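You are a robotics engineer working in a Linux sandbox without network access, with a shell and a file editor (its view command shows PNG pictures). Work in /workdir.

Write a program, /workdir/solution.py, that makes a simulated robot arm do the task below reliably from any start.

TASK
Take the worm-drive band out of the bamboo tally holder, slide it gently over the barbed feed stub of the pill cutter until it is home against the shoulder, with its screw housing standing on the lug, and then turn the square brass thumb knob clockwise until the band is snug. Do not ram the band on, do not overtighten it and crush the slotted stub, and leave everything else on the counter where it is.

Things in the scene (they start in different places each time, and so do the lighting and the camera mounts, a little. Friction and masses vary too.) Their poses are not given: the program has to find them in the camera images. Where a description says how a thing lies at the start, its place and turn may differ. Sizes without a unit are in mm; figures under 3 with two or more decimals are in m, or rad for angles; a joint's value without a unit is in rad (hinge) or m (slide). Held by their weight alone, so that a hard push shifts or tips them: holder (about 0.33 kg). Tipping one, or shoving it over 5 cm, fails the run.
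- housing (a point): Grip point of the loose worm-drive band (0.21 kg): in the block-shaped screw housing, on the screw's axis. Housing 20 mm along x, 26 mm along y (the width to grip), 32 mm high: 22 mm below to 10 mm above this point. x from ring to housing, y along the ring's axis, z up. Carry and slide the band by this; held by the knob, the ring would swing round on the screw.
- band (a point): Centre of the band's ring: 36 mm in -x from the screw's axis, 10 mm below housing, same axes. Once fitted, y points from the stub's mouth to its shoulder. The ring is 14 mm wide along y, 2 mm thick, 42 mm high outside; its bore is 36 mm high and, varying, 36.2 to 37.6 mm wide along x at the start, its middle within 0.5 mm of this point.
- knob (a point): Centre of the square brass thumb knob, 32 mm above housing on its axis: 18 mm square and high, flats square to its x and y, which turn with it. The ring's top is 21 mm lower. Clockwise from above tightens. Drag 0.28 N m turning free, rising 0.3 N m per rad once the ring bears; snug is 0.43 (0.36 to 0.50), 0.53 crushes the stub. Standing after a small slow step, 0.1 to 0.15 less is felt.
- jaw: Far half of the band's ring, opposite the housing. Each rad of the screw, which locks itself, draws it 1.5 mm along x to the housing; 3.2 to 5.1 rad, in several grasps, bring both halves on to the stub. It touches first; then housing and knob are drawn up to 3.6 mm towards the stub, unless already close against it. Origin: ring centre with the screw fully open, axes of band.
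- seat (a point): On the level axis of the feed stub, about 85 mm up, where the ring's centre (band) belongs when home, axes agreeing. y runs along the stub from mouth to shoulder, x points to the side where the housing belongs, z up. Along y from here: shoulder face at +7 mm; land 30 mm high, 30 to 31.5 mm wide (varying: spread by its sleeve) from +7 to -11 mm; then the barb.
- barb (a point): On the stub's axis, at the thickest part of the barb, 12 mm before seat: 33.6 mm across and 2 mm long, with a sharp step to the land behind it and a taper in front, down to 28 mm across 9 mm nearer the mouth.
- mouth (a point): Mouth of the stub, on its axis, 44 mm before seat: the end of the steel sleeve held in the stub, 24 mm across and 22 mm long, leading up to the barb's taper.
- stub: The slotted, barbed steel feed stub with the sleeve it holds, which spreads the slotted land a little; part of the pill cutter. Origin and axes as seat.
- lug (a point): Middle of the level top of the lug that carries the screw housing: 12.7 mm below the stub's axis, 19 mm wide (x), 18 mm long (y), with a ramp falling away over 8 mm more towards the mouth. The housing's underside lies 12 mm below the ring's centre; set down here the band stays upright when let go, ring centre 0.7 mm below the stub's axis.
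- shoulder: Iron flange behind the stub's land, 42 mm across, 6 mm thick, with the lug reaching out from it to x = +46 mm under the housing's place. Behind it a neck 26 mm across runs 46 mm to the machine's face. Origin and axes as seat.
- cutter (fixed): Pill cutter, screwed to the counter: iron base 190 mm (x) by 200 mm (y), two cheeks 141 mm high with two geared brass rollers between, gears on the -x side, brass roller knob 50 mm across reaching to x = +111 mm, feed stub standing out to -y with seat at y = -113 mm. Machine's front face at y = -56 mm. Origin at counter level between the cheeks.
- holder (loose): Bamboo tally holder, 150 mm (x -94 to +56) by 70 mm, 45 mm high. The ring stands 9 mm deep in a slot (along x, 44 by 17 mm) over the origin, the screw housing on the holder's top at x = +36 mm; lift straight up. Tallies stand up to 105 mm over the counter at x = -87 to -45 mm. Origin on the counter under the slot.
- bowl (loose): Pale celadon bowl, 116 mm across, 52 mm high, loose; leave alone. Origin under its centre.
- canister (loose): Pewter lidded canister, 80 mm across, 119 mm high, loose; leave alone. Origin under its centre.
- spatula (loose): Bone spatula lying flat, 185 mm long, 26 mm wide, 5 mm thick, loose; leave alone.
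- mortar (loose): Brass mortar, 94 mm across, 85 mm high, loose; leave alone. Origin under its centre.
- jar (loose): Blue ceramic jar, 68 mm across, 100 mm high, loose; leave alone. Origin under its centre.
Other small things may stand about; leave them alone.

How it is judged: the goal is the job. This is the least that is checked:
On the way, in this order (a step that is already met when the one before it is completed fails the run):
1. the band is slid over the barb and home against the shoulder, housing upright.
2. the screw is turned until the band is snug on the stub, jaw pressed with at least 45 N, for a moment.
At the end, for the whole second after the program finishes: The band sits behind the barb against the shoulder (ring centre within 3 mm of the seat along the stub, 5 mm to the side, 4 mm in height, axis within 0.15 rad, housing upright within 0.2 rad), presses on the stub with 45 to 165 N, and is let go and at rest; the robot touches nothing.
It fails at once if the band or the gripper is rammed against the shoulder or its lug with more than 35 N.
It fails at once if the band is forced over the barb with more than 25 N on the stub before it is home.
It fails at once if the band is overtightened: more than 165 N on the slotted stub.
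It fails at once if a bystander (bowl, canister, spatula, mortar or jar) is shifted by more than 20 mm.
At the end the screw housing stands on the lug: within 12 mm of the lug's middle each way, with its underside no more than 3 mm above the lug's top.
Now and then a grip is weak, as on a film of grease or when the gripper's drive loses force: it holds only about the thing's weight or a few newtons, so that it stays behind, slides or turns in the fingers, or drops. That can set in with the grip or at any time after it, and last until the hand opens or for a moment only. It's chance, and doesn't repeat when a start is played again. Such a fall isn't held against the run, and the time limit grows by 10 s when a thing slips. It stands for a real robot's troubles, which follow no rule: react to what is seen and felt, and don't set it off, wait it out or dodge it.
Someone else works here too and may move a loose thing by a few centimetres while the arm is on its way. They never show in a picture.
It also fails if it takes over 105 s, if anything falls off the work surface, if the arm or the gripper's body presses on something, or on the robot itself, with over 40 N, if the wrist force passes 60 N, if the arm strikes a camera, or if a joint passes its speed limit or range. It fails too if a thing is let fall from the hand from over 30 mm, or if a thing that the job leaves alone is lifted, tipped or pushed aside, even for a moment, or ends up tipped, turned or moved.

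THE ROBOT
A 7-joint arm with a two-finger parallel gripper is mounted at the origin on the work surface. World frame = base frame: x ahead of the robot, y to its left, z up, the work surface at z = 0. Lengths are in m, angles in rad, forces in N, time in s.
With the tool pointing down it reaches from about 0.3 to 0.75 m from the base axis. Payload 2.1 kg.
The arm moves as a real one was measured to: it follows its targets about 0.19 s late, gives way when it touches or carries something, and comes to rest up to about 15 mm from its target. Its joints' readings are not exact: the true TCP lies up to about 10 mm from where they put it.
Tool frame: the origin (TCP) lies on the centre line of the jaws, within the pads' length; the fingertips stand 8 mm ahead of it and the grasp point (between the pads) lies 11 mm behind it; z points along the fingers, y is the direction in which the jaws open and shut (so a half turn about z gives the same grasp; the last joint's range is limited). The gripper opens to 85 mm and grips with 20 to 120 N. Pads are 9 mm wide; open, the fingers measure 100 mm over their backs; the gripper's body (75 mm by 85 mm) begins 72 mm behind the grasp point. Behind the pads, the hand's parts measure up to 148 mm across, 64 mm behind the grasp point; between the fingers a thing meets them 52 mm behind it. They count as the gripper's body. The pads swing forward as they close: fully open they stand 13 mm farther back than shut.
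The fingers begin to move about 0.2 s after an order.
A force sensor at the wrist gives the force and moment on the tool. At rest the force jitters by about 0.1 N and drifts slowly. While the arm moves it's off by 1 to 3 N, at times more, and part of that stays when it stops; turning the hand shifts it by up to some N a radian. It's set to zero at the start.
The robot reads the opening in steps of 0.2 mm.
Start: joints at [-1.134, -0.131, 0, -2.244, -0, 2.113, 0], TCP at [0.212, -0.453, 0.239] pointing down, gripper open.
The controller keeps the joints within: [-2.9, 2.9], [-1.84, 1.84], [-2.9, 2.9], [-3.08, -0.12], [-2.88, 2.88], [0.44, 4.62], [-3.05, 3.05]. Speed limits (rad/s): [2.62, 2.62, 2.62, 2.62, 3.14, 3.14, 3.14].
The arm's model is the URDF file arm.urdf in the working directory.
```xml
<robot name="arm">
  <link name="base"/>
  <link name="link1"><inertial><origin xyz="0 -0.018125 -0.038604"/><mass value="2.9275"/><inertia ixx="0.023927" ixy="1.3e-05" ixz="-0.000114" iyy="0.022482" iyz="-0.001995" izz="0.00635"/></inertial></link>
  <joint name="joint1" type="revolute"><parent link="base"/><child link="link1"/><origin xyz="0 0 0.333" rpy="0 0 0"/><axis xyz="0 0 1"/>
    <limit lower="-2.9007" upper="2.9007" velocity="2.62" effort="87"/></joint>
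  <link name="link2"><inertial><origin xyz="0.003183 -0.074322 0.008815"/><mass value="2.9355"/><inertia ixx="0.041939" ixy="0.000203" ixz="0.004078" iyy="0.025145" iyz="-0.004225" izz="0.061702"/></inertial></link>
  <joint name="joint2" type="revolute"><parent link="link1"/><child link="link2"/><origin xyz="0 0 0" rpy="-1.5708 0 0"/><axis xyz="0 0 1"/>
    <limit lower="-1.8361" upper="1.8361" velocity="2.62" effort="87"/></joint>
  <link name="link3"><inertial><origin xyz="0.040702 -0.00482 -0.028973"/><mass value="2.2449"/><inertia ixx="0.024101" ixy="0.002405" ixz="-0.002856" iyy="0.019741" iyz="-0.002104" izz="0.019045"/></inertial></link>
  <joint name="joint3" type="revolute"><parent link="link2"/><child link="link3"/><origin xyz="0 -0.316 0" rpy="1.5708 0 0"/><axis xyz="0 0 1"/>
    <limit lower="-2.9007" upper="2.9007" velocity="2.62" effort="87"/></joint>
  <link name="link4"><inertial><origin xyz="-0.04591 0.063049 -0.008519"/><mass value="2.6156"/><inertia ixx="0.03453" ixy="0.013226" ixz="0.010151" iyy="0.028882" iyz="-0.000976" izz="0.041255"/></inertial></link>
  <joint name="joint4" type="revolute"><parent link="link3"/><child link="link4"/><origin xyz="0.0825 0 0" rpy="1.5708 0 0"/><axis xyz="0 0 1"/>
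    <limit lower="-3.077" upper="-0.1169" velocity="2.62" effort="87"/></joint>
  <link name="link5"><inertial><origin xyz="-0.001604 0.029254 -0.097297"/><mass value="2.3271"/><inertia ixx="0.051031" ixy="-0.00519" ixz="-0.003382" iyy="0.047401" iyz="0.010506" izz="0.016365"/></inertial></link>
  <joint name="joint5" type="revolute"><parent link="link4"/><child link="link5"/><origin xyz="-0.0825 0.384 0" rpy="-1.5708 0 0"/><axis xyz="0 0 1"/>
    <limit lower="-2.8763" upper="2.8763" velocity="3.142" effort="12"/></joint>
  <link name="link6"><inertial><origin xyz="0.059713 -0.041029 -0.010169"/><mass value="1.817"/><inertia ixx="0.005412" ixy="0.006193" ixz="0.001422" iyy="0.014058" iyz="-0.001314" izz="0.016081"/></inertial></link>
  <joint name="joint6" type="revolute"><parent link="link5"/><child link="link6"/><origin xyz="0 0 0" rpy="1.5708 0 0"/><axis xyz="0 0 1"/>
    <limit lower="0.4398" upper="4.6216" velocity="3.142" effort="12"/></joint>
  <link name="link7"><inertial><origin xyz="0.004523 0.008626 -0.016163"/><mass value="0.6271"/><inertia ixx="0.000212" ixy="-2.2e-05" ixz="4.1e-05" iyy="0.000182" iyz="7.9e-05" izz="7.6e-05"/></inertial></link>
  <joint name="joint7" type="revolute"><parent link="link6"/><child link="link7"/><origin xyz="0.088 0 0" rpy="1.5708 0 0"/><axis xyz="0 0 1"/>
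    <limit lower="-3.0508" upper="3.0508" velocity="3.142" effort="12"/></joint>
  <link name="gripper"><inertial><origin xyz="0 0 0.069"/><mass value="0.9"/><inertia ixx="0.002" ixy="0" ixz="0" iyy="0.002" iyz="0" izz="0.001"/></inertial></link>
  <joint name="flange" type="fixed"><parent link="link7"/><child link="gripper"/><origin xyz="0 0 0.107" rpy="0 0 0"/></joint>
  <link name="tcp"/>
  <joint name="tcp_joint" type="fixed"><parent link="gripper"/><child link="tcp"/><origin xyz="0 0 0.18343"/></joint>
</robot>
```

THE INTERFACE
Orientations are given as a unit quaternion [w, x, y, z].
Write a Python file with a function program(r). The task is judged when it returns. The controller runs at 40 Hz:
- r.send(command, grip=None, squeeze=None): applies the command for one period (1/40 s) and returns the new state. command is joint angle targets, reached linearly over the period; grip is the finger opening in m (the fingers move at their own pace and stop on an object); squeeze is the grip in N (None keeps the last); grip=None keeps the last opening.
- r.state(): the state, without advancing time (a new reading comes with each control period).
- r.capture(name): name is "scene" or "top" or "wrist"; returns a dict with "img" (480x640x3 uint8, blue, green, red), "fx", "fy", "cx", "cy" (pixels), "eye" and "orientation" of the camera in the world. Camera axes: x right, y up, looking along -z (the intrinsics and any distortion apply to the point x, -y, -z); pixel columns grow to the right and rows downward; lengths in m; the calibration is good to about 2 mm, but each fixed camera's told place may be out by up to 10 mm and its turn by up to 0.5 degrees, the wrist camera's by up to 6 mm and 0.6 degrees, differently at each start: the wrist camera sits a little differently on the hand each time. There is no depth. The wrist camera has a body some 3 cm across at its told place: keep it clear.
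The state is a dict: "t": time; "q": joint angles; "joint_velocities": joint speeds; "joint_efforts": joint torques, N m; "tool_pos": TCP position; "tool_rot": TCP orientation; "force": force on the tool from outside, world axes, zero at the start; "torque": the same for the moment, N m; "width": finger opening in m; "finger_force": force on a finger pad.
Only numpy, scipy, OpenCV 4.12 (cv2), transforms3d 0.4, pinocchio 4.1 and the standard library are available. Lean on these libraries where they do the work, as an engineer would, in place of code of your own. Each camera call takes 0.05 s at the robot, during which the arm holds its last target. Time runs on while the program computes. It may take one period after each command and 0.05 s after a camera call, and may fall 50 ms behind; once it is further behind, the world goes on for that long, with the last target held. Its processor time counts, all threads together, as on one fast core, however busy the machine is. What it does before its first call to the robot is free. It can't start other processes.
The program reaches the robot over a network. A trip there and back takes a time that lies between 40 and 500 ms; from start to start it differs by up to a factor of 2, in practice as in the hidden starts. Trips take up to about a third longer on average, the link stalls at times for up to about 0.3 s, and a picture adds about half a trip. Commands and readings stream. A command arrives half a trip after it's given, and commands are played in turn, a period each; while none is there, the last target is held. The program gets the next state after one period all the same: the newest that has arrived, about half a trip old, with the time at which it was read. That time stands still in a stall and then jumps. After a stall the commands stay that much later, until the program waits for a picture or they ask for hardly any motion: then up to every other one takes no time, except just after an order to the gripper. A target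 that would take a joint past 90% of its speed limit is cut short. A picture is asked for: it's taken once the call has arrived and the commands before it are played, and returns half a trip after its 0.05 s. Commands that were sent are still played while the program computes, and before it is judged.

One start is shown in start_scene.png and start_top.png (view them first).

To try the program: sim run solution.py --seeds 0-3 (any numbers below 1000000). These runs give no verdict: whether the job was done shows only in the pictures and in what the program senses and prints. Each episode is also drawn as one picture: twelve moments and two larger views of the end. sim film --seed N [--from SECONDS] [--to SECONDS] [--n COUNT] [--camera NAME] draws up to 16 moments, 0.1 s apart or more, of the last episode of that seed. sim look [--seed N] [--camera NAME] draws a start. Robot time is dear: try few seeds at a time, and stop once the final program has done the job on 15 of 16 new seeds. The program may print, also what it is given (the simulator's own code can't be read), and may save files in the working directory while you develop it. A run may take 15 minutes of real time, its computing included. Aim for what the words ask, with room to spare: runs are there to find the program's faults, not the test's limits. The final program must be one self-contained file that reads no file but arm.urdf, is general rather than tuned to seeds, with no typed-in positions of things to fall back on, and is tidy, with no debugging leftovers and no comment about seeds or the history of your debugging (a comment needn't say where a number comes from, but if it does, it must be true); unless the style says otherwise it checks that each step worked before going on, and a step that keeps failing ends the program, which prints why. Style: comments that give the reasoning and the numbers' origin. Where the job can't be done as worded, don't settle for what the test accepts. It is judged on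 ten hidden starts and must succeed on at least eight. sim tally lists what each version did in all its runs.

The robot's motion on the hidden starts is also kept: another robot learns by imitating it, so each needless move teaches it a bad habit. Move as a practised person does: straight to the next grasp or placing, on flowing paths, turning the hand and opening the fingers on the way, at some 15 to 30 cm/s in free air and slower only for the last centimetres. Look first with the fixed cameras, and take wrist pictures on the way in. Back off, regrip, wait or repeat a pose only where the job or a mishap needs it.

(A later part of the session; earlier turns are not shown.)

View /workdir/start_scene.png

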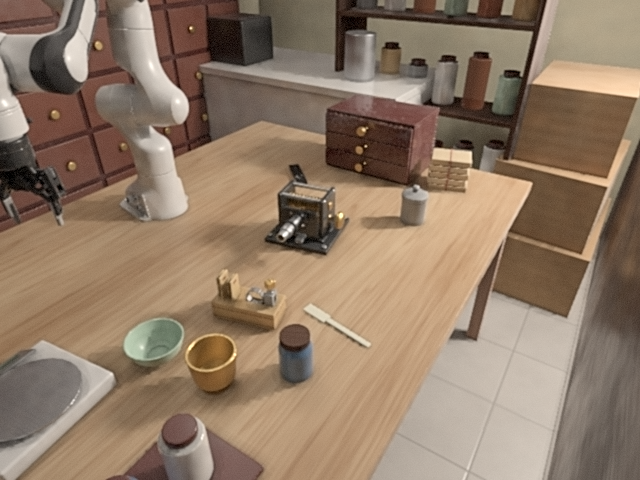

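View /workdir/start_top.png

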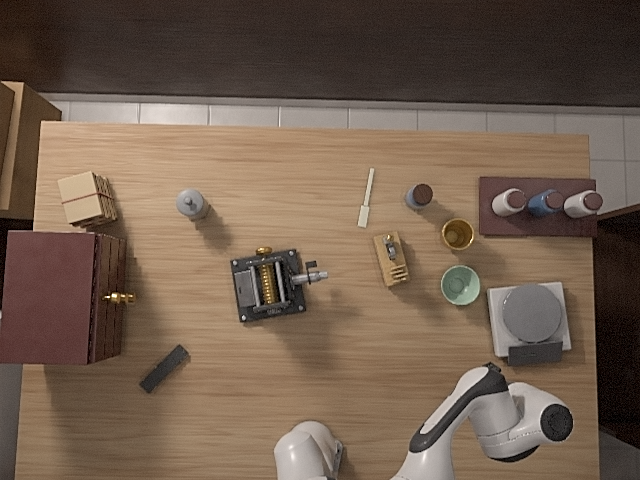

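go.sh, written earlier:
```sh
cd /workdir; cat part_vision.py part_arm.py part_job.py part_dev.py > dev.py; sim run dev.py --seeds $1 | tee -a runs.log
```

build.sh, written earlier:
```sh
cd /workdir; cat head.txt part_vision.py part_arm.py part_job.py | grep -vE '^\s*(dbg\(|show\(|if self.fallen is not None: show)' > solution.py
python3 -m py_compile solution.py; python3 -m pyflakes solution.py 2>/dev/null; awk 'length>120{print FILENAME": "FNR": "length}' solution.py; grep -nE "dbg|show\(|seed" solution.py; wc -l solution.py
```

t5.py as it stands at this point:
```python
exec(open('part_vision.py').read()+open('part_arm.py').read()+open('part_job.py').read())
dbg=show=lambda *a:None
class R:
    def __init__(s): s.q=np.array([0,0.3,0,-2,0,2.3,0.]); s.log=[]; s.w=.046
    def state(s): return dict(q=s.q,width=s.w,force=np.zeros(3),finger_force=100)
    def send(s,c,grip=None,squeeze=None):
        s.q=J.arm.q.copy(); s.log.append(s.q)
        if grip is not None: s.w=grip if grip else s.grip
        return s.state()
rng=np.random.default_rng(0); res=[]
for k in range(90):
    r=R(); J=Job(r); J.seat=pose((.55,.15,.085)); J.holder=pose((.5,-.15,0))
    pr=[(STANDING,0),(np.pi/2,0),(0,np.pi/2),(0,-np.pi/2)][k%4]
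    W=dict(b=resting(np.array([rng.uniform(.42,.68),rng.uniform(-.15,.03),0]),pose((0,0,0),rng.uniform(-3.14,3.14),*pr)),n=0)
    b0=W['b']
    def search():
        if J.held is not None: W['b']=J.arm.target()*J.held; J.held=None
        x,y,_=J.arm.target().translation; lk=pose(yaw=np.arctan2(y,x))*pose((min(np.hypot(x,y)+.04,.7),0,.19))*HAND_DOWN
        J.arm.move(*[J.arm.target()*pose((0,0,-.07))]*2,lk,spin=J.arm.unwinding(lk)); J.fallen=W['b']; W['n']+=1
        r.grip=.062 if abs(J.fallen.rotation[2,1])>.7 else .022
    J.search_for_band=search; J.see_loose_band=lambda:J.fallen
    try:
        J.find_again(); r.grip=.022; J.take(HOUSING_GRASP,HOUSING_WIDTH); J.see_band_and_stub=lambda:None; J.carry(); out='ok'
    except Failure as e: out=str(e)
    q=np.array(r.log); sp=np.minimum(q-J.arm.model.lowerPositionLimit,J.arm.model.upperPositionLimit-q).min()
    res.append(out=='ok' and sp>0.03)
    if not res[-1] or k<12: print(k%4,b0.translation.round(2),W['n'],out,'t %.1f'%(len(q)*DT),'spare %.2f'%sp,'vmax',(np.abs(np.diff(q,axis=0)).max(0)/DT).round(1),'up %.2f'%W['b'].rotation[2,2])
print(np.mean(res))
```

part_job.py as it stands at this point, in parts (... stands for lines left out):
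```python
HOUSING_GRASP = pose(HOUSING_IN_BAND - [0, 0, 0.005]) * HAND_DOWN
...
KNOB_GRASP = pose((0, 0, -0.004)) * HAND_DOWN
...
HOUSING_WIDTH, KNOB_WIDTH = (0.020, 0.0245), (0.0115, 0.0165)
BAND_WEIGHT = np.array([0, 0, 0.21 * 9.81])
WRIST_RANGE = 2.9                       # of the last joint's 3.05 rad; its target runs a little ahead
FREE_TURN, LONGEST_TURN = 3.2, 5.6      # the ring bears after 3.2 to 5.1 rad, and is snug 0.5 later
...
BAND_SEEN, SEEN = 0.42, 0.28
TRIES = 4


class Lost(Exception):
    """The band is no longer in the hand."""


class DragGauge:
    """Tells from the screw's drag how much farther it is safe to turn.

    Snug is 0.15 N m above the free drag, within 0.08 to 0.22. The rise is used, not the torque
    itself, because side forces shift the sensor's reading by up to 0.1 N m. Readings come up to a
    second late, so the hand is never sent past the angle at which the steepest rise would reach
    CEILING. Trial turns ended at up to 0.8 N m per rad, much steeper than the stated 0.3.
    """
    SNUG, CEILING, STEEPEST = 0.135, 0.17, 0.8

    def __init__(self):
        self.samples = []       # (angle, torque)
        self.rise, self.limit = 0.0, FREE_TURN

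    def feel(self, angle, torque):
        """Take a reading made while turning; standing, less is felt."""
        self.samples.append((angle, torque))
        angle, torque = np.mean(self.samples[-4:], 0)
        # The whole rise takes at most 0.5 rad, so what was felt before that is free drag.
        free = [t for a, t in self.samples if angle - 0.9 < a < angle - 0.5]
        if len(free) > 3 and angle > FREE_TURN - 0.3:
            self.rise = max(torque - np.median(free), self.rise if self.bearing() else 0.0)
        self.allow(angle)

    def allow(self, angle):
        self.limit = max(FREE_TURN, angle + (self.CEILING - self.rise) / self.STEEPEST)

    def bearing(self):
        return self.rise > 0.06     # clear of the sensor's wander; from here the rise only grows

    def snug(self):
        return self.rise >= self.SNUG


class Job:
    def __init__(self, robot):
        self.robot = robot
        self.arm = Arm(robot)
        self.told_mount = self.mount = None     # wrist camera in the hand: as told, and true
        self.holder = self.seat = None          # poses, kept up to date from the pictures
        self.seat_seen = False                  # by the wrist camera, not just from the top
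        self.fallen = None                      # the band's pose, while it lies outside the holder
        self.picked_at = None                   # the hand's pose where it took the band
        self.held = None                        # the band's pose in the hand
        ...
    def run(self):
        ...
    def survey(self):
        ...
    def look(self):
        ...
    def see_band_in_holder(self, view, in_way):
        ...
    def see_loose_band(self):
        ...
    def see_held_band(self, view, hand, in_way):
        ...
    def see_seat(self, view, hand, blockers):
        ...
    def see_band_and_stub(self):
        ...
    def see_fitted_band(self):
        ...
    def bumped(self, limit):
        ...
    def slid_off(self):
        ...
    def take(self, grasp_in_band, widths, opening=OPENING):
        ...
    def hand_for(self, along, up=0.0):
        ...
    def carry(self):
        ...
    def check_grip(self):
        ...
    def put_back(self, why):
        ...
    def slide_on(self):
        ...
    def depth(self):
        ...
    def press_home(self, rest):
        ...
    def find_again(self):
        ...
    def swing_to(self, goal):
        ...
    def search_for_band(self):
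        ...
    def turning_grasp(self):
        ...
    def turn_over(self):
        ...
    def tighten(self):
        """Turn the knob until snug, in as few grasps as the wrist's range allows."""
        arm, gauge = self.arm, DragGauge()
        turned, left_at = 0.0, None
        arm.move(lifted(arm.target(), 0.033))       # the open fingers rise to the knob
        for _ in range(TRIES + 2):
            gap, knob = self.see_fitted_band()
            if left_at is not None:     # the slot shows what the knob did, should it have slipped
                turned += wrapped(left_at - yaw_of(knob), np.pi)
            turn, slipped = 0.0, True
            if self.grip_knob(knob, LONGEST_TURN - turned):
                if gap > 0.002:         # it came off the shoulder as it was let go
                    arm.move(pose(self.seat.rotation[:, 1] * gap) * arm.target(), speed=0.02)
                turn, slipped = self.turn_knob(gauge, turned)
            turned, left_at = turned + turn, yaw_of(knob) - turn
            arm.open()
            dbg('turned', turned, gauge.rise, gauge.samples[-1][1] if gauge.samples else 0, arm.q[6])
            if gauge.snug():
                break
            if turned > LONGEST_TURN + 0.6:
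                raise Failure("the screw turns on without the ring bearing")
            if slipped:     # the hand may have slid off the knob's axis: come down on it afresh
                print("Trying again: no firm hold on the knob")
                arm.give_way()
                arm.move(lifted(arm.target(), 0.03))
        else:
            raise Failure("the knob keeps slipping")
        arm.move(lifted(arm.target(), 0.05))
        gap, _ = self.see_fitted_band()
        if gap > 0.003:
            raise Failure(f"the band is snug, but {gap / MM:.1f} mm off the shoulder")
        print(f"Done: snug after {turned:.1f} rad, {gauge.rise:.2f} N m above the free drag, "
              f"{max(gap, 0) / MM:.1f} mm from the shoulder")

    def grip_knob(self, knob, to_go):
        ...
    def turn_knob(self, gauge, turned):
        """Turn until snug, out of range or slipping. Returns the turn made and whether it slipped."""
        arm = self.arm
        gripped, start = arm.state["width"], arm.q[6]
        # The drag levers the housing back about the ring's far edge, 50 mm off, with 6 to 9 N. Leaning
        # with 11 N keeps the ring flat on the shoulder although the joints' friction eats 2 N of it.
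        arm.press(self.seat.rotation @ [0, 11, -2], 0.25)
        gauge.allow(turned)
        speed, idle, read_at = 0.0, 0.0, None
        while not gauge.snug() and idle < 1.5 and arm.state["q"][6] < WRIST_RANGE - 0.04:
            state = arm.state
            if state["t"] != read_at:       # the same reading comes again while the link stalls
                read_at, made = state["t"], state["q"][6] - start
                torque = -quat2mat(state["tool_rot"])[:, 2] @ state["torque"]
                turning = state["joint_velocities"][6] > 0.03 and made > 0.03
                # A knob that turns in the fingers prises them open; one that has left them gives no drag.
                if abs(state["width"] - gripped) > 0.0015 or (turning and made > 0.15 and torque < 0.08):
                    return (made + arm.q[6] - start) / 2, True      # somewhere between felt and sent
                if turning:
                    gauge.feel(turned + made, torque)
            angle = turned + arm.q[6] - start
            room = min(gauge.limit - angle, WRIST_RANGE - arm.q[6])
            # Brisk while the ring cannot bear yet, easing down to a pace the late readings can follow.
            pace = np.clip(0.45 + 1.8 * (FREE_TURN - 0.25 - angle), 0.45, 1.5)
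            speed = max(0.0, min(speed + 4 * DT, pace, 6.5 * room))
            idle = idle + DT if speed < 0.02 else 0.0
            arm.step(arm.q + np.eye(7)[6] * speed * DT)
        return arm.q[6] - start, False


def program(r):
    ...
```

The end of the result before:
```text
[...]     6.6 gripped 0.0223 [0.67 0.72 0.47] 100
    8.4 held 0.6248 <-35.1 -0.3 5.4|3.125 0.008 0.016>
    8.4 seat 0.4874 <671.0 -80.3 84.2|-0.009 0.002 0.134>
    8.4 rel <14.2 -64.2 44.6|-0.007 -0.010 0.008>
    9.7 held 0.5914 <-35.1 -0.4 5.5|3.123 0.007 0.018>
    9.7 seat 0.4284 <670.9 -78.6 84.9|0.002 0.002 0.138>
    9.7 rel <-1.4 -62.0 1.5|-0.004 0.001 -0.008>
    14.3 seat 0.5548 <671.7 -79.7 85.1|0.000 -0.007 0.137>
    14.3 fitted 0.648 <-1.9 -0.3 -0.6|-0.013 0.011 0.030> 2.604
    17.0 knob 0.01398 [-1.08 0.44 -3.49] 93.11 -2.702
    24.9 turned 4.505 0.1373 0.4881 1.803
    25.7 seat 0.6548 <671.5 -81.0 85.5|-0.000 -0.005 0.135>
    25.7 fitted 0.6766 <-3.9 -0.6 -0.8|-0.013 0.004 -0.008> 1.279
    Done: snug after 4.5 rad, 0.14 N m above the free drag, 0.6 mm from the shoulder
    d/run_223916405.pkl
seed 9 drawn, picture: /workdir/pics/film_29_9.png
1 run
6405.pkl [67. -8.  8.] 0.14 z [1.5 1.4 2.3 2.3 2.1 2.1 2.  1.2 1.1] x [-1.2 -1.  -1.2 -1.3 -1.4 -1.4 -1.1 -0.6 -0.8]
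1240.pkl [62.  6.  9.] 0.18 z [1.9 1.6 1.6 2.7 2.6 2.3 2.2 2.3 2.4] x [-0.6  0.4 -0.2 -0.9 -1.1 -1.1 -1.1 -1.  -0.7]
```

```bash
cd /workdir && cat > tb.py <<'EOF'
import pickle,sys,numpy as np,cv2
from transforms3d.quaternions import quat2mat
n=len(sys.argv)-1
im=np.full((400*n,1800,3),255,np.uint8)
for k,f in enumerate(sys.argv[1:]):
    L=pickle.load(open(f,'rb')); oy=400*k
    S=[s for c,s,g in L['steps'] if 0.011<s['width']<.017 and s['finger_force']>50]; S=S[-355:]
    for v in np.arange(.2,.61,.05): cv2.line(im,(0,int(oy+390-(v-.2)*900)),(1800,int(oy+390-(v-.2)*900)),(210,210,210)); cv2.putText(im,'%.2f'%v,(0,int(oy+390-(v-.2)*900)),0,.4,(0,0,0))
    for i,s in enumerate(S):
        tz=-quat2mat(s['tool_rot'])[:,2]@s['torque']
        for v,c in ((tz,(255,0,0)),(s['joint_efforts'][6]-.4,(0,0,255)),(.2+s['joint_velocities'][6]*.1,(0,160,0))):
            if .19<v<.62: cv2.circle(im,(20+5*i,int(oy+390-(v-.2)*900)),2,c,-1)
cv2.imwrite('m2.png',im)
EOF
python3 tb.py d/run_223881240.pkl d/run_223734281.pkl d/run_223162062.pkl
```

View /workdir/m2.png

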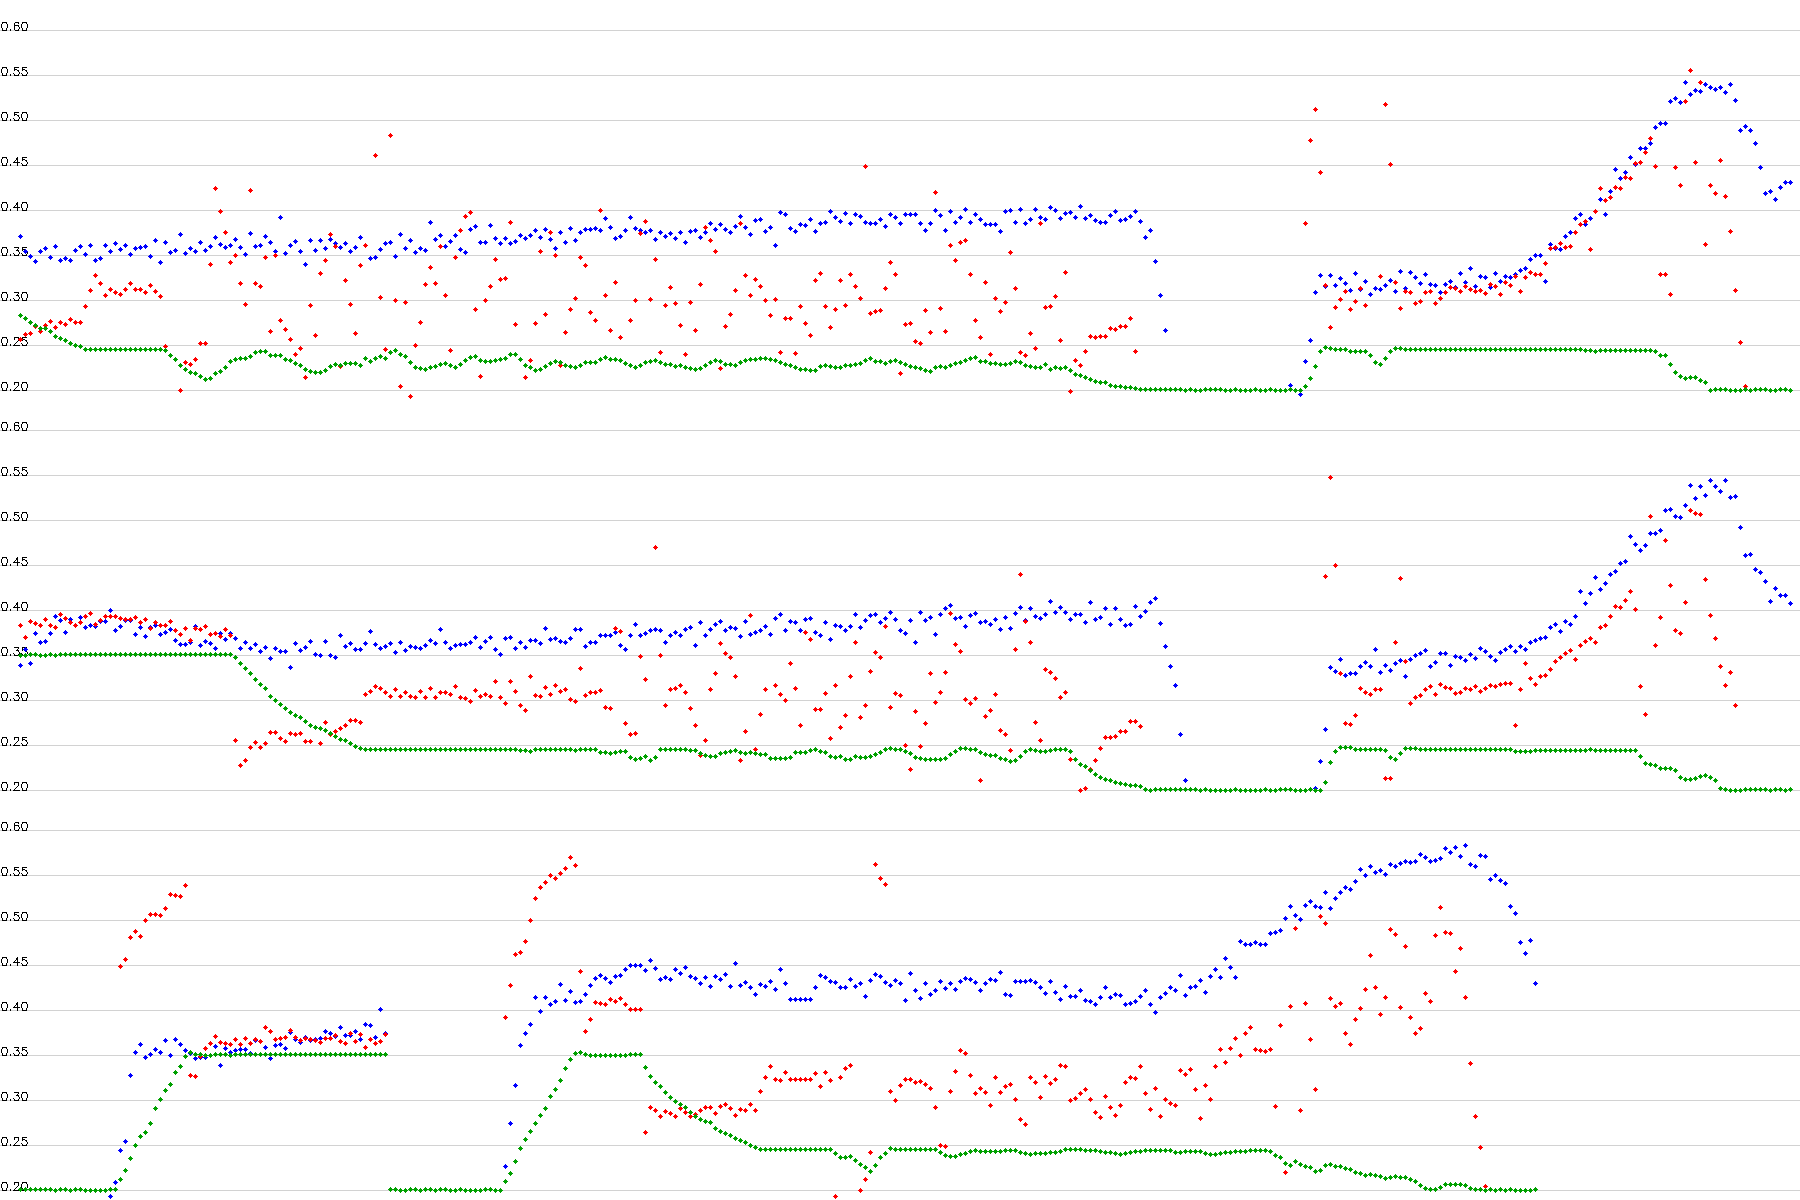

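```bash
cd /workdir && cat > tc.py <<'EOF'
import pickle,sys,numpy as np
from transforms3d.quaternions import quat2mat
for f in sys.argv[1:]:
    L=pickle.load(open(f,'rb'))
    S=list({s['t']:s for c,s,g in L['steps'] if 0.011<s['width']<.017 and s['finger_force']>50}.values())
    if len(S)<50: continue
    t=np.array([s['t'] for s in S]); v=np.array([s['joint_velocities'][6] for s in S]); e=np.array([s['joint_efforts'][6] for s in S]); tz=np.array([-quat2mat(s['tool_rot'])[:,2]@s['torque'] for s in S])
    from scipy.ndimage import median_filter
    ab=np.r_[0,np.diff(v)/np.diff(t)]; af=np.r_[ab[1:],0]; k=(v>0.03)
    y=e-tz-0.06*v; y0=y-median_filter(y-0.04*ab,41)
    c=np.linalg.lstsq(np.c_[ab,af][k],y0[k],rcond=None)[0]
    r=y0-0.04*ab; lo=k&(v<.2)
    print(f[-8:-4],'coef',c.round(3),'sd raw %.3f back %.3f both %.3f'%(y0[k].std(),r[k].std(),(y0-np.c_[ab,af]@c)[k].std()),'slow bias %.3f sd %.3f'%(np.median(r[lo]),r[lo].std()),'free drive %.3f'%np.median((e-0.06*v-0.04*ab)[v>.3]))
EOF
python3 tc.py $(ls -t d/run_*.pkl | head -20)
```

```text
6405 coef [0.022 0.023] sd raw 0.061 back 0.029 both 0.020 slow bias 0.014 sd 0.027 free drive 0.687
1240 coef [0.031 0.015] sd raw 0.068 back 0.030 both 0.026 slow bias 0.024 sd 0.044 free drive 0.683
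4281 coef [0.027 0.018] sd raw 0.060 back 0.027 both 0.023 slow bias 0.025 sd 0.034 free drive 0.685
1392 coef [0.02  0.028] sd raw 0.067 back 0.029 both 0.018 slow bias 0.009 sd 0.038 free drive 0.675
0657 coef [0.024 0.022] sd raw 0.064 back 0.023 both 0.017 slow bias 0.009 sd 0.035 free drive 0.681
2062 coef [0.028 0.021] sd raw 0.084 back 0.032 both 0.025 slow bias 0.007 sd 0.068 free drive 0.690
2122 coef [0.019 0.028] sd raw 0.078 back 0.035 both 0.020 slow bias 0.016 sd 0.032 free drive 0.678
2983 coef [0.021 0.027] sd raw 0.058 back 0.026 both 0.020 slow bias 0.013 sd 0.058 free drive 0.680
2812 coef [0.026 0.023] sd raw 0.061 back 0.024 both 0.018 slow bias 0.006 sd 0.043 free drive 0.684
8117 coef [0.032 0.015] sd raw 0.058 back 0.023 both 0.019 slow bias 0.004 sd 0.030 free drive 0.679
3667 coef [0.026 0.025] sd raw 0.084 back 0.035 both 0.017 slow bias 0.007 sd 0.045 free drive 0.680
1749 coef [0.03  0.018] sd raw 0.055 back 0.017 both 0.013 slow bias 0.007 sd 0.025 free drive 0.680
6283 coef [0.021 0.028] sd raw 0.060 back 0.023 both 0.014 slow bias 0.010 sd 0.042 free drive 0.681
2673 coef [0.026 0.025] sd raw 0.070 back 0.025 both 0.018 slow bias 0.025 sd 0.050 free drive 0.685
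7826 coef [0.026 0.019] sd raw 0.076 back 0.028 both 0.022 slow bias 0.008 sd 0.036 free drive 0.680
7649 coef [0.032 0.015] sd raw 0.076 back 0.021 both 0.016 slow bias 0.012 sd 0.033 free drive 0.685
7248 coef [0.014 0.032] sd raw 0.087 back 0.034 both 0.020 slow bias 0.008 sd 0.041 free drive 0.678
```

```bash
cd /workdir && python3 - <<'EOF'
s=open('part_job.py').read()
a=s.index("class DragGauge:"); b=s.index("    def allow(self")
s=s[:a]+'''class DragGauge:
    """Tells from the screw's drag how much farther it is safe to turn.

    Snug is 0.15 N m above the free drag, within 0.08 to 0.22. The wrist sensor is quiet, but its
    zero wanders by up to 0.15 N m and differs from grasp to grasp. The last joint's own torque is
    noisy but keeps its zero, so it is used to set the sensor's. Readings come up to a second late,
    so the hand is never sent past the angle at which the steepest rise would reach CEILING. Trial
    turns ended at up to 0.8 N m per rad, much steeper than the stated 0.3.
    """
    SNUG, CEILING, STEEPEST = 0.135, 0.17, 0.8
    JOINT_DAMPING, JOINT_INERTIA = 0.06, 0.045      # fitted to the joint's torque in trial turns

    def __init__(self):
        self.samples = []       # (angle, torque)
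        self.zeros = []         # sensor less joint torque, in this grasp
        self.rise, self.limit = 0.0, FREE_TURN

    def new_grasp(self, angle):
        self.zeros = []
        self.allow(angle)

    def feel(self, angle, torque, state, earlier):
        """Take a reading made while turning; standing, less is felt."""
        speed = state["joint_velocities"][6]
        acceleration = (speed - earlier["joint_velocities"][6]) / (state["t"] - earlier["t"])
        drive = state["joint_efforts"][6] - self.JOINT_DAMPING * speed - self.JOINT_INERTIA * acceleration
        self.zeros.append(torque - drive)
        if len(self.zeros) < 4:
            return
        self.samples.append((angle, torque - np.median(self.zeros[-30:])))
        angle, torque = np.mean(self.samples[-4:], 0)
        # The whole rise takes at most 0.5 rad, so what was felt before that is free drag.
        free = [t for a, t in self.samples if angle - 0.9 < a < angle - 0.5]
        if len(free) > 3 and angle > FREE_TURN - 0.3:
            self.rise = max(torque - np.median(free), self.rise if self.bearing() else 0.0)
        self.allow(angle)

'''+s[b:]
s=s.replace('''        gauge.allow(turned)
        speed, idle, read_at = 0.0, 0.0, None
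''','''        gauge.new_grasp(turned)
        speed, idle, state = 0.0, 0.0, arm.state
''')
s=s.replace('''            state = arm.state
            if state["t"] != read_at:       # the same reading comes again while the link stalls
                read_at, made = state["t"], state["q"][6] - start
''','''            earlier, state = state, arm.state
            if state["t"] > earlier["t"]:       # the same reading comes again while the link stalls
                made = state["q"][6] - start
''')
s=s.replace("gauge.feel(turned + made, torque)","gauge.feel(turned + made, torque, state, earlier)")
open('part_job.py','w').write(s)
EOF
sed -n '/def turn_knob/,$p' part_job.py
```

```text
    def turn_knob(self, gauge, turned):
        """Turn until snug, out of range or slipping. Returns the turn made and whether it slipped."""
        arm = self.arm
        gripped, start = arm.state["width"], arm.q[6]
        # The drag levers the housing back about the ring's far edge, 50 mm off, with 6 to 9 N. Leaning
        # with 11 N keeps the ring flat on the shoulder although the joints' friction eats 2 N of it.
        arm.press(self.seat.rotation @ [0, 11, -2], 0.25)
        gauge.new_grasp(turned)
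        speed, idle, state = 0.0, 0.0, arm.state
        while not gauge.snug() and idle < 1.5 and arm.state["q"][6] < WRIST_RANGE - 0.04:
            earlier, state = state, arm.state
            if state["t"] > earlier["t"]:       # the same reading comes again while the link stalls
                made = state["q"][6] - start
                torque = -quat2mat(state["tool_rot"])[:, 2] @ state["torque"]
                turning = state["joint_velocities"][6] > 0.03 and made > 0.03
                # A knob that turns in the fingers prises them open; one that has left them gives no drag.
                if abs(state["width"] - gripped) > 0.0015 or (turning and made > 0.15 and torque < 0.08):
                    return (made + arm.q[6] - start) / 2, True      # somewhere between felt and sent
                if turning:
                    gauge.feel(turned + made, torque, state, earlier)
            angle = turned + arm.q[6] - start
            room = min(gauge.limit - angle, WRIST_RANGE - arm.q[6])
            # Brisk while the ring cannot bear yet, easing down to a pace the late readings can follow.
            pace = np.clip(0.45 + 1.8 * (FREE_TURN - 0.25 - angle), 0.45, 1.5)
            speed = max(0.0, min(speed + 4 * DT, pace, 6.5 * room))
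            idle = idle + DT if speed < 0.02 else 0.0
            arm.step(arm.q + np.eye(7)[6] * speed * DT)
        return arm.q[6] - start, False


def program(r):
    try:
        Job(r).run()
    except Failure as why:
        print("Stopped:", why)
```

```bash
cd /workdir && python3 - <<'EOF'
s=open('part_job.py').read()
s=s.replace("free = [t for a, t in self.samples if angle - 0.9 < a < angle - 0.5]","free = [t for a, t in self.samples if a < angle - 0.5]")
s=s.replace('''    SNUG, CEILING, STEEPEST = 0.135, 0.17, 0.8
''','''    SNUG, CEILING, STEEPEST = 0.135, 0.17, 0.8
    NEAR_ENOUGH = 0.11                              # a further grasp would turn too little to be felt
''')
s=s.replace('''            if gauge.snug():
                break''','''            if gauge.rise >= gauge.NEAR_ENOUGH:
                break''')
s=s.replace("while not gauge.snug() and idle","while gauge.rise < gauge.SNUG and idle")
s=s.replace('''
    def snug(self):
        return self.rise >= self.SNUG
''','')
open('part_job.py','w').write(s)
EOF
sh go.sh 103 | grep -E "seed|turned|Done|Stop|Try|pkl|rror"; sh go.sh 6 | grep -E "seed|turned|Done|Stop|Try|pkl|rror"; python3 tb.py $(ls -t d/run_*.pkl | head -2)
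```

View /workdir/m2.png

```text
seed 103: ran (34.09 s, 1.59 s of it while the program computed)
    26.2 turned 4.481 8.138e-05 0.6894 2.899
    31.4 turned 5.205 0.1387 0.8374 2.046
    Done: snug after 5.2 rad, 0.14 N m above the free drag, 0.2 mm from the shoulder
    d/run_224028786.pkl
seed 103 drawn, picture: /workdir/pics/film_30_103.png
seed 6: ran (29.73 s, 1.42 s of it while the program computed)
    27.0 turned 4.61 0.1372 0.8303 2.478
    Done: snug after 4.6 rad, 0.14 N m above the free drag, 0.4 mm from the shoulder
    d/run_224068751.pkl
seed 6 drawn, picture: /workdir/pics/film_31_6.png
```

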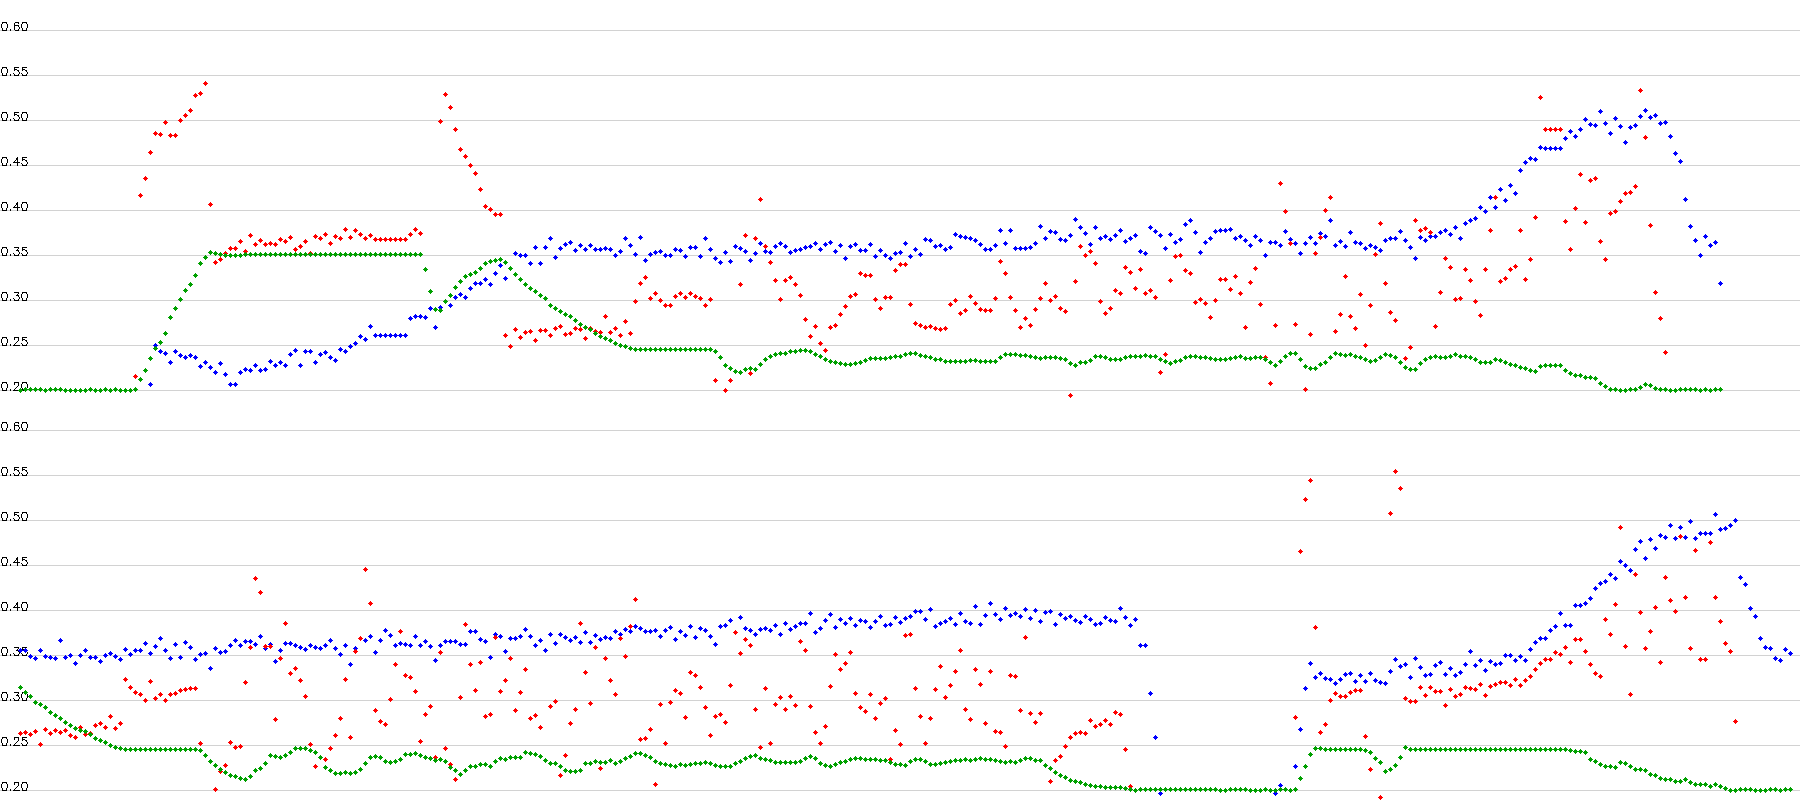

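```bash
cd /workdir && sh build.sh && sed -n '/^# -* the job/,/^class Job/p;/def hand_for/,$p' solution.py
```

```text
1144 solution.py
# ---------------------------------------------------------------- the job

# Fingertips (8 mm ahead of the TCP) 23 mm down the housing's 32: a long bearing for the pads,
# 9 mm clear of whatever the housing stands on.
HOUSING_GRASP = pose(HOUSING_IN_BAND - [0, 0, 0.005]) * HAND_DOWN
# Fingertips 3 mm below the knob, 9 mm above the ring and the housing.
KNOB_GRASP = pose((0, 0, -0.004)) * HAND_DOWN
# At full squeeze the opening reads 4 mm less than the thing gripped (26 and 18 mm).
HOUSING_WIDTH, KNOB_WIDTH = (0.020, 0.0245), (0.0115, 0.0165)
BAND_WEIGHT = np.array([0, 0, 0.21 * 9.81])
WRIST_RANGE = 2.9                       # of the last joint's 3.05 rad; its target runs a little ahead
FREE_TURN, LONGEST_TURN = 3.2, 5.6      # the ring bears after 3.2 to 5.1 rad, and is snug 0.5 later
# Least share of an outline that must lie on edges. Right fits gave 0.5 to 0.7 for the band, and
# down to 0.38 for the holder and the cutter, which have many faint edges.
BAND_SEEN, SEEN = 0.42, 0.28
TRIES = 4


class Lost(Exception):
    """The band is no longer in the hand."""


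class DragGauge:
    """Tells from the screw's drag how much farther it is safe to turn.

    Snug is 0.15 N m above the free drag, within 0.08 to 0.22. The wrist sensor is quiet, but its
    zero wanders by up to 0.15 N m and differs from grasp to grasp. The last joint's own torque is
    noisy but keeps its zero, so it is used to set the sensor's. Readings come up to a second late,
    so the hand is never sent past the angle at which the steepest rise would reach CEILING. Trial
    turns ended at up to 0.8 N m per rad, much steeper than the stated 0.3.
    """
    SNUG, CEILING, STEEPEST = 0.135, 0.17, 0.8
    NEAR_ENOUGH = 0.11                              # a further grasp would turn too little to be felt
    JOINT_DAMPING, JOINT_INERTIA = 0.06, 0.045      # fitted to the joint's torque in trial turns

    def __init__(self):
        self.samples = []       # (angle, torque)
        self.zeros = []         # sensor less joint torque, in this grasp
        self.rise, self.limit = 0.0, FREE_TURN

    def new_grasp(self, angle):
        self.zeros = []
        self.allow(angle)

    def feel(self, angle, torque, state, earlier):
        """Take a reading made while turning; standing, less is felt."""
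        speed = state["joint_velocities"][6]
        acceleration = (speed - earlier["joint_velocities"][6]) / (state["t"] - earlier["t"])
        drive = state["joint_efforts"][6] - self.JOINT_DAMPING * speed - self.JOINT_INERTIA * acceleration
        self.zeros.append(torque - drive)
        if len(self.zeros) < 4:
            return
        self.samples.append((angle, torque - np.median(self.zeros[-30:])))
        angle, torque = np.mean(self.samples[-4:], 0)
        # The whole rise takes at most 0.5 rad, so what was felt before that is free drag.
        free = [t for a, t in self.samples if a < angle - 0.5]
        if len(free) > 3 and angle > FREE_TURN - 0.3:
            self.rise = max(torque - np.median(free), self.rise if self.bearing() else 0.0)
        self.allow(angle)

    def allow(self, angle):
        self.limit = max(FREE_TURN, angle + (self.CEILING - self.rise) / self.STEEPEST)

    def bearing(self):
        return self.rise > 0.06     # clear of the sensor's wander; from here the rise only grows


class Job:
    def hand_for(self, along, up=0.0):
        """Where the hand must be for the ring's centre to be this far along and above the axis."""
        return self.seat * pose((0, along, up)) * self.held.inverse()

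    def carry(self):
        """Straight up out of the slot, over the tallies, to a first look at the stub.

        There the ring hangs 7 mm higher than the barb, in case the top camera was 25 mm out.
        """
        arm = self.arm
        rise = [lifted(self.picked_at, 0.08), lifted(self.picked_at, 0.125)]
        if self.fallen is not None:     # from the counter there is farther to go up
            rise = [lifted(T, 0.05) for T in rise]
        for _ in range(TRIES):
            slid_off = self.slid_off()
            goal = self.hand_for(-0.075, 0.045)
            if arm.move(*rise, goal, speed=0.33, spin=arm.unwinding(goal), stop=lambda: slid_off() or not arm.firm()):
                self.see_band_and_stub()
                return
            self.check_grip()
            self.see_held_band(*self.look())
            rise = [lifted(arm.target(), max(0.0, 0.14 - (arm.target() * self.held).translation[2]))] * 2
        self.put_back("the band keeps sliding in the fingers")

    def check_grip(self):
        if self.arm.empty():
            raise Lost("the band slipped from the fingers")
        if not self.arm.firm():
            self.put_back("the grip has gone weak")

    def put_back(self, why):
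        """Set the band down where it was taken from, for a fresh grip."""
        arm = self.arm
        aside = np.linalg.norm((arm.target().translation - self.picked_at.translation)[:2])
        over = [lifted(self.picked_at, h) for h in (0.125, 0.08)] if aside > 0.01 else []
        if arm.target().translation[2] < 0.12 and aside > 0.05:
            over.insert(0, lifted(arm.target(), 0.06))
        bumped = self.bumped(8)
        if not arm.move(*over, self.picked_at, stop=lambda: bumped() or arm.empty()) and bumped():
            arm.give_way()
        raise Lost(why)

    def slide_on(self):
        """Line up in front of the mouth, slide home, set the housing on the lug and let go.

        The ring clears the barb by only 1.2 mm, but the taper catches it from 4 mm off, and the
        soft arm gives way by that much to a few newtons. Too low, the lug's edge stops the housing.
        So the aim is 1.3 mm high, plus the 1.4 mm by which trials put the ring lower than it looked.
        """
        arm = self.arm
        start, up = -0.06, 0.0027       # the ring's face 9 mm before the mouth
        arm.move(self.hand_for(start - 0.006, 0.012), self.hand_for(start, up), speed=0.15)
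        for _ in range(2 * TRIES):
            if self.depth() < -0.055:   # once on the sleeve the ring cannot fall, however weak the grip
                self.check_grip()
            band = self.see_band_and_stub()
            x, _, z = band.translation
            if np.hypot(x, z - up) > 0.004 or np.linalg.norm(pin.log3(band.rotation)) > 0.08:
                arm.move(self.hand_for(start, up), speed=0.1)
                continue
            rest, bumped, slid_off = np.array(arm.state["force"]), self.bumped(9), self.slid_off()
            path = [self.hand_for(share * start, up) for share in (0.95, 0.85, 0.3, 0.1)] + [self.hand_for(0, 0.001)]
            # At 3 cm/s a jam adds some 12 N a second, so it is felt and stopped well short of 25 N.
            if arm.move(*path, speed=0.03, even=True, stop=lambda: bumped() or slid_off()) and self.press_home(rest):
                arm.give_way()
                arm.open()
                return
            if arm.empty():
                if self.depth() > -0.01:    # it has dropped on to the lug, where it was going
                    arm.give_way()
                    arm.open()
                    return
                raise Lost("the band slipped from the fingers at the stub")
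            print("Trying again: the ring did not go home")
            # Stopped 22 mm short, it is the housing at the lug's edge: go higher. Elsewhere, lower.
            up += 0.001 if -0.025 < self.depth() < -0.02 else -0.001
            start = max(-0.06, self.depth() - 0.012)
            arm.give_way()
            arm.exert = BAND_WEIGHT
            arm.move(pose(self.seat.rotation[:, 1] * (start - self.depth())) * arm.target(), speed=0.05)
        raise Failure("the ring does not go over the barb")

    def depth(self):
        """Where along the stub the held ring is; 0 is home."""
        return (self.seat.inverse() * self.arm.hand() * self.held).translation[1]

    def press_home(self, rest):
        """Lean on the shoulder and the lug; True once the shoulder is felt where it should be."""
        arm = self.arm
        arm.press(self.seat.rotation @ [0, 6, -2], 0.3)
        along = self.seat.rotation[:, 1]
        return arm.wait(1.2, lambda: (rest - arm.state["force"]) @ along > 2.5 and self.depth() > -0.0025)

    # ---- after a drop

    def find_again(self):
        """Find the band, and leave it standing so that its housing can be gripped from above."""
        arm = self.arm
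        for _ in range(TRIES):
            self.search_for_band()
            if self.fallen is None:
                return
            upright = self.fallen.rotation[2, 2] > 0.9
            before = self.fallen * HOUSING_GRASP * pose((0, 0, -0.066))
            if upright and arm.reaches(before):
                self.swing_to(before)
                return
            try:
                self.turn_over()
            except Lost as why:
                print("Trying again:", why)
        raise Failure("the band cannot be stood up")

    def swing_to(self, goal):
        """Turn the hand while it is still high up, then come down."""
        self.arm.move(lifted(goal, 0.07), spin=self.arm.unwinding(goal))
        if not self.arm.move(goal, speed=0.15, stop=self.bumped(8)):
            self.arm.give_way()
            self.arm.move(lifted(self.arm.target(), 0.05))
            raise Failure("there is no room for the hand where the band has fallen")

    def search_for_band(self):
        """Let go, rise and look: from here, from farther out, then from between holder and stub."""
        arm = self.arm
        arm.open()
        here, between = arm.target().translation, (self.holder.translation + self.seat.translation) / 2
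        rise = [arm.target() * pose((0, 0, -0.07))] * 2
        for (x, y, _), outward in ((here, 0.04), (here, 0.15), (between, 0.05), (between, 0.18)):
            # The fingers hide what lies beyond them, so the hand goes past the place.
            reach, ahead = min(np.hypot(x, y) + outward, 0.7), np.arctan2(y, x)
            lookout = pose(yaw=ahead) * pose((reach, 0, 0.19)) * HAND_DOWN
            arm.move(*rise, lookout, spin=arm.unwinding(lookout))
            rise = []
            view, _, in_way = self.look()
            if self.see_band_in_holder(view, in_way) is not None:
                self.fallen = None
                return
            self.fallen, _, quality = locate_fallen_band(view, np.array([x, y, 0]), self.knob_angle, self.holder,
                                                         [in_way, (CUTTER + CUTTER_BODY, self.seat)])
            if quality > BAND_SEEN:
                return
        raise Failure("the band is nowhere to be seen")

    def turning_grasp(self):
        """A grasp in the band's frame for turn_over, the widths it should read, and the opening for it.

        Half a turn about the line midway between the band's present up and its proper up swaps the
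        two, so the hand takes the band along that line. If it cannot lean that way, it takes the band
        from straight above: the half turn then leaves it lying the other way round.
        """
        up = self.fallen.rotation[2]
        for line in (up + pose(pitch=STANDING).rotation[2], up):
            if abs(up[1]) > 0.7:        # on its side: across its length, jaw to housing, 66 mm
                jaws, centre, widths, opening = np.eye(3)[0], np.array([0.0125, 0, 0]), (0.057, 0.067), 0.085
            else:
                jaws, centre, widths, opening = np.eye(3)[1], HOUSING_IN_BAND, HOUSING_WIDTH, OPENING
            line = line - jaws * (line @ jaws)
            line /= np.linalg.norm(line)
            grasps = [SE3(np.column_stack([np.cross(line, side), side, -line]), centre + 0.003 * line)
                      for side in (jaws, -jaws)]
            # Of the two ways round, the one with the camera uppermost comes first.
            for grasp in sorted(grasps, key=lambda grasp: (self.fallen * grasp).rotation[2, 0]):
                hand = self.fallen * grasp
                # The hand is widest, 148 mm, 75 mm behind the TCP; that must pass beside stub and cutter.
                ends = apply(self.seat.inverse() * hand, np.array([[0, y, -0.075] for y in (-0.074, 0, 0.074)]))
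                clear = all(y < -0.055 or abs(x) > (0.07 if y < 0.02 else 0.14) for x, y, _ in ends)
                if clear and all(map(self.arm.reaches, (hand, lifted(hand * pose((0, 0, -0.066)), 0.07)))):
                    return grasp, widths, opening
        raise Failure("the band has fallen where the hand cannot take it")

    def turn_over(self):
        """Stand a toppled band up, or turn it round, by half a turn of the wrist."""
        arm = self.arm
        grasp, widths, opening = self.turning_grasp()
        arm.step(grip=opening)
        self.swing_to(self.fallen * grasp * pose((0, 0, -0.066)))
        self.take(grasp, widths, opening)
        # Half a radian is taken back about the vertical, to stay within the wrist's range.
        way = -np.sign(arm.q[6])
        turned = pose(yaw=way * 0.5) * self.picked_at * pose(yaw=way * np.pi) * self.held
        place, height = footing(self.picked_at * self.held), 0.06
        if turned.rotation[2, 2] < 0.9:     # still lying: midway between holder and stub there is room to lean
            place, height = (self.holder.translation + self.seat.translation) * [0.5, 0.5, 0], 0.11
        goal = resting(place, turned) * self.held.inverse()
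        arm.move(lifted(self.picked_at, height), speed=0.2)
        arm.move(lifted(goal, height), spin=way * (np.pi - 0.5), even=True)
        if not arm.move(goal, speed=0.1, stop=self.bumped(6)):
            arm.give_way()
        arm.open(opening)

    # ---- the screw

    def tighten(self):
        """Turn the knob until snug, in as few grasps as the wrist's range allows."""
        arm, gauge = self.arm, DragGauge()
        turned, left_at = 0.0, None
        arm.move(lifted(arm.target(), 0.033))       # the open fingers rise to the knob
        for _ in range(TRIES + 2):
            gap, knob = self.see_fitted_band()
            if left_at is not None:     # the slot shows what the knob did, should it have slipped
                turned += wrapped(left_at - yaw_of(knob), np.pi)
            turn, slipped = 0.0, True
            if self.grip_knob(knob, LONGEST_TURN - turned):
                if gap > 0.002:         # it came off the shoulder as it was let go
                    arm.move(pose(self.seat.rotation[:, 1] * gap) * arm.target(), speed=0.02)
                turn, slipped = self.turn_knob(gauge, turned)
            turned, left_at = turned + turn, yaw_of(knob) - turn
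            arm.open()
            if gauge.rise >= gauge.NEAR_ENOUGH:
                break
            if turned > LONGEST_TURN + 0.6:
                raise Failure("the screw turns on without the ring bearing")
            if slipped:     # the hand may have slid off the knob's axis: come down on it afresh
                print("Trying again: no firm hold on the knob")
                arm.give_way()
                arm.move(lifted(arm.target(), 0.03))
        else:
            raise Failure("the knob keeps slipping")
        arm.move(lifted(arm.target(), 0.05))
        gap, _ = self.see_fitted_band()
        if gap > 0.003:
            raise Failure(f"the band is snug, but {gap / MM:.1f} mm off the shoulder")
        print(f"Done: snug after {turned:.1f} rad, {gauge.rise:.2f} N m above the free drag, "
              f"{max(gap, 0) / MM:.1f} mm from the shoulder")

    def grip_knob(self, knob, to_go):
        """Wind the wrist back to a pair of flats, far enough for to_go rad if it can, and grip."""
        arm, start = self.arm, self.arm.target()
        aligned = arm.q[6] + yaw_of(start) - yaw_of(knob)       # clockwise is up for the last joint
        needed = WRIST_RANGE - max(to_go, 0.7)
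        lowest = max(-WRIST_RANGE, min(arm.q[6] + np.pi / 4, needed) - np.pi / 2)
        spin = lowest + (aligned - lowest) % (np.pi / 2) - arm.q[6]
        grasp = pose(knob.translation, yaw_of(start) - spin) * KNOB_GRASP
        height = start.translation[2] - grasp.translation[2]
        if height > 0.015:
            arm.move(lifted(grasp, height), spin=spin, even=True, speed=0.1)
            spin = 0.0
        arm.move(grasp, spin=spin, even=True, speed=0.1)
        width = arm.close()
        return KNOB_WIDTH[0] < width < KNOB_WIDTH[1]

    def turn_knob(self, gauge, turned):
        """Turn until snug, out of range or slipping. Returns the turn made and whether it slipped."""
        arm = self.arm
        gripped, start = arm.state["width"], arm.q[6]
        # The drag levers the housing back about the ring's far edge, 50 mm off, with 6 to 9 N. Leaning
        # with 11 N keeps the ring flat on the shoulder although the joints' friction eats 2 N of it.
        arm.press(self.seat.rotation @ [0, 11, -2], 0.25)
        gauge.new_grasp(turned)
        speed, idle, state = 0.0, 0.0, arm.state
        while gauge.rise < gauge.SNUG and idle < 1.5 and arm.state["q"][6] < WRIST_RANGE - 0.04:
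            earlier, state = state, arm.state
            if state["t"] > earlier["t"]:       # the same reading comes again while the link stalls
                made = state["q"][6] - start
                torque = -quat2mat(state["tool_rot"])[:, 2] @ state["torque"]
                turning = state["joint_velocities"][6] > 0.03 and made > 0.03
                # A knob that turns in the fingers prises them open; one that has left them gives no drag.
                if abs(state["width"] - gripped) > 0.0015 or (turning and made > 0.15 and torque < 0.08):
                    return (made + arm.q[6] - start) / 2, True      # somewhere between felt and sent
                if turning:
                    gauge.feel(turned + made, torque, state, earlier)
            angle = turned + arm.q[6] - start
            room = min(gauge.limit - angle, WRIST_RANGE - arm.q[6])
            # Brisk while the ring cannot bear yet, easing down to a pace the late readings can follow.
            pace = np.clip(0.45 + 1.8 * (FREE_TURN - 0.25 - angle), 0.45, 1.5)
            speed = max(0.0, min(speed + 4 * DT, pace, 6.5 * room))
            idle = idle + DT if speed < 0.02 else 0.0
            arm.step(arm.q + np.eye(7)[6] * speed * DT)
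        return arm.q[6] - start, False


def program(r):
    try:
        Job(r).run()
    except Failure as why:
        print("Stopped:", why)
```

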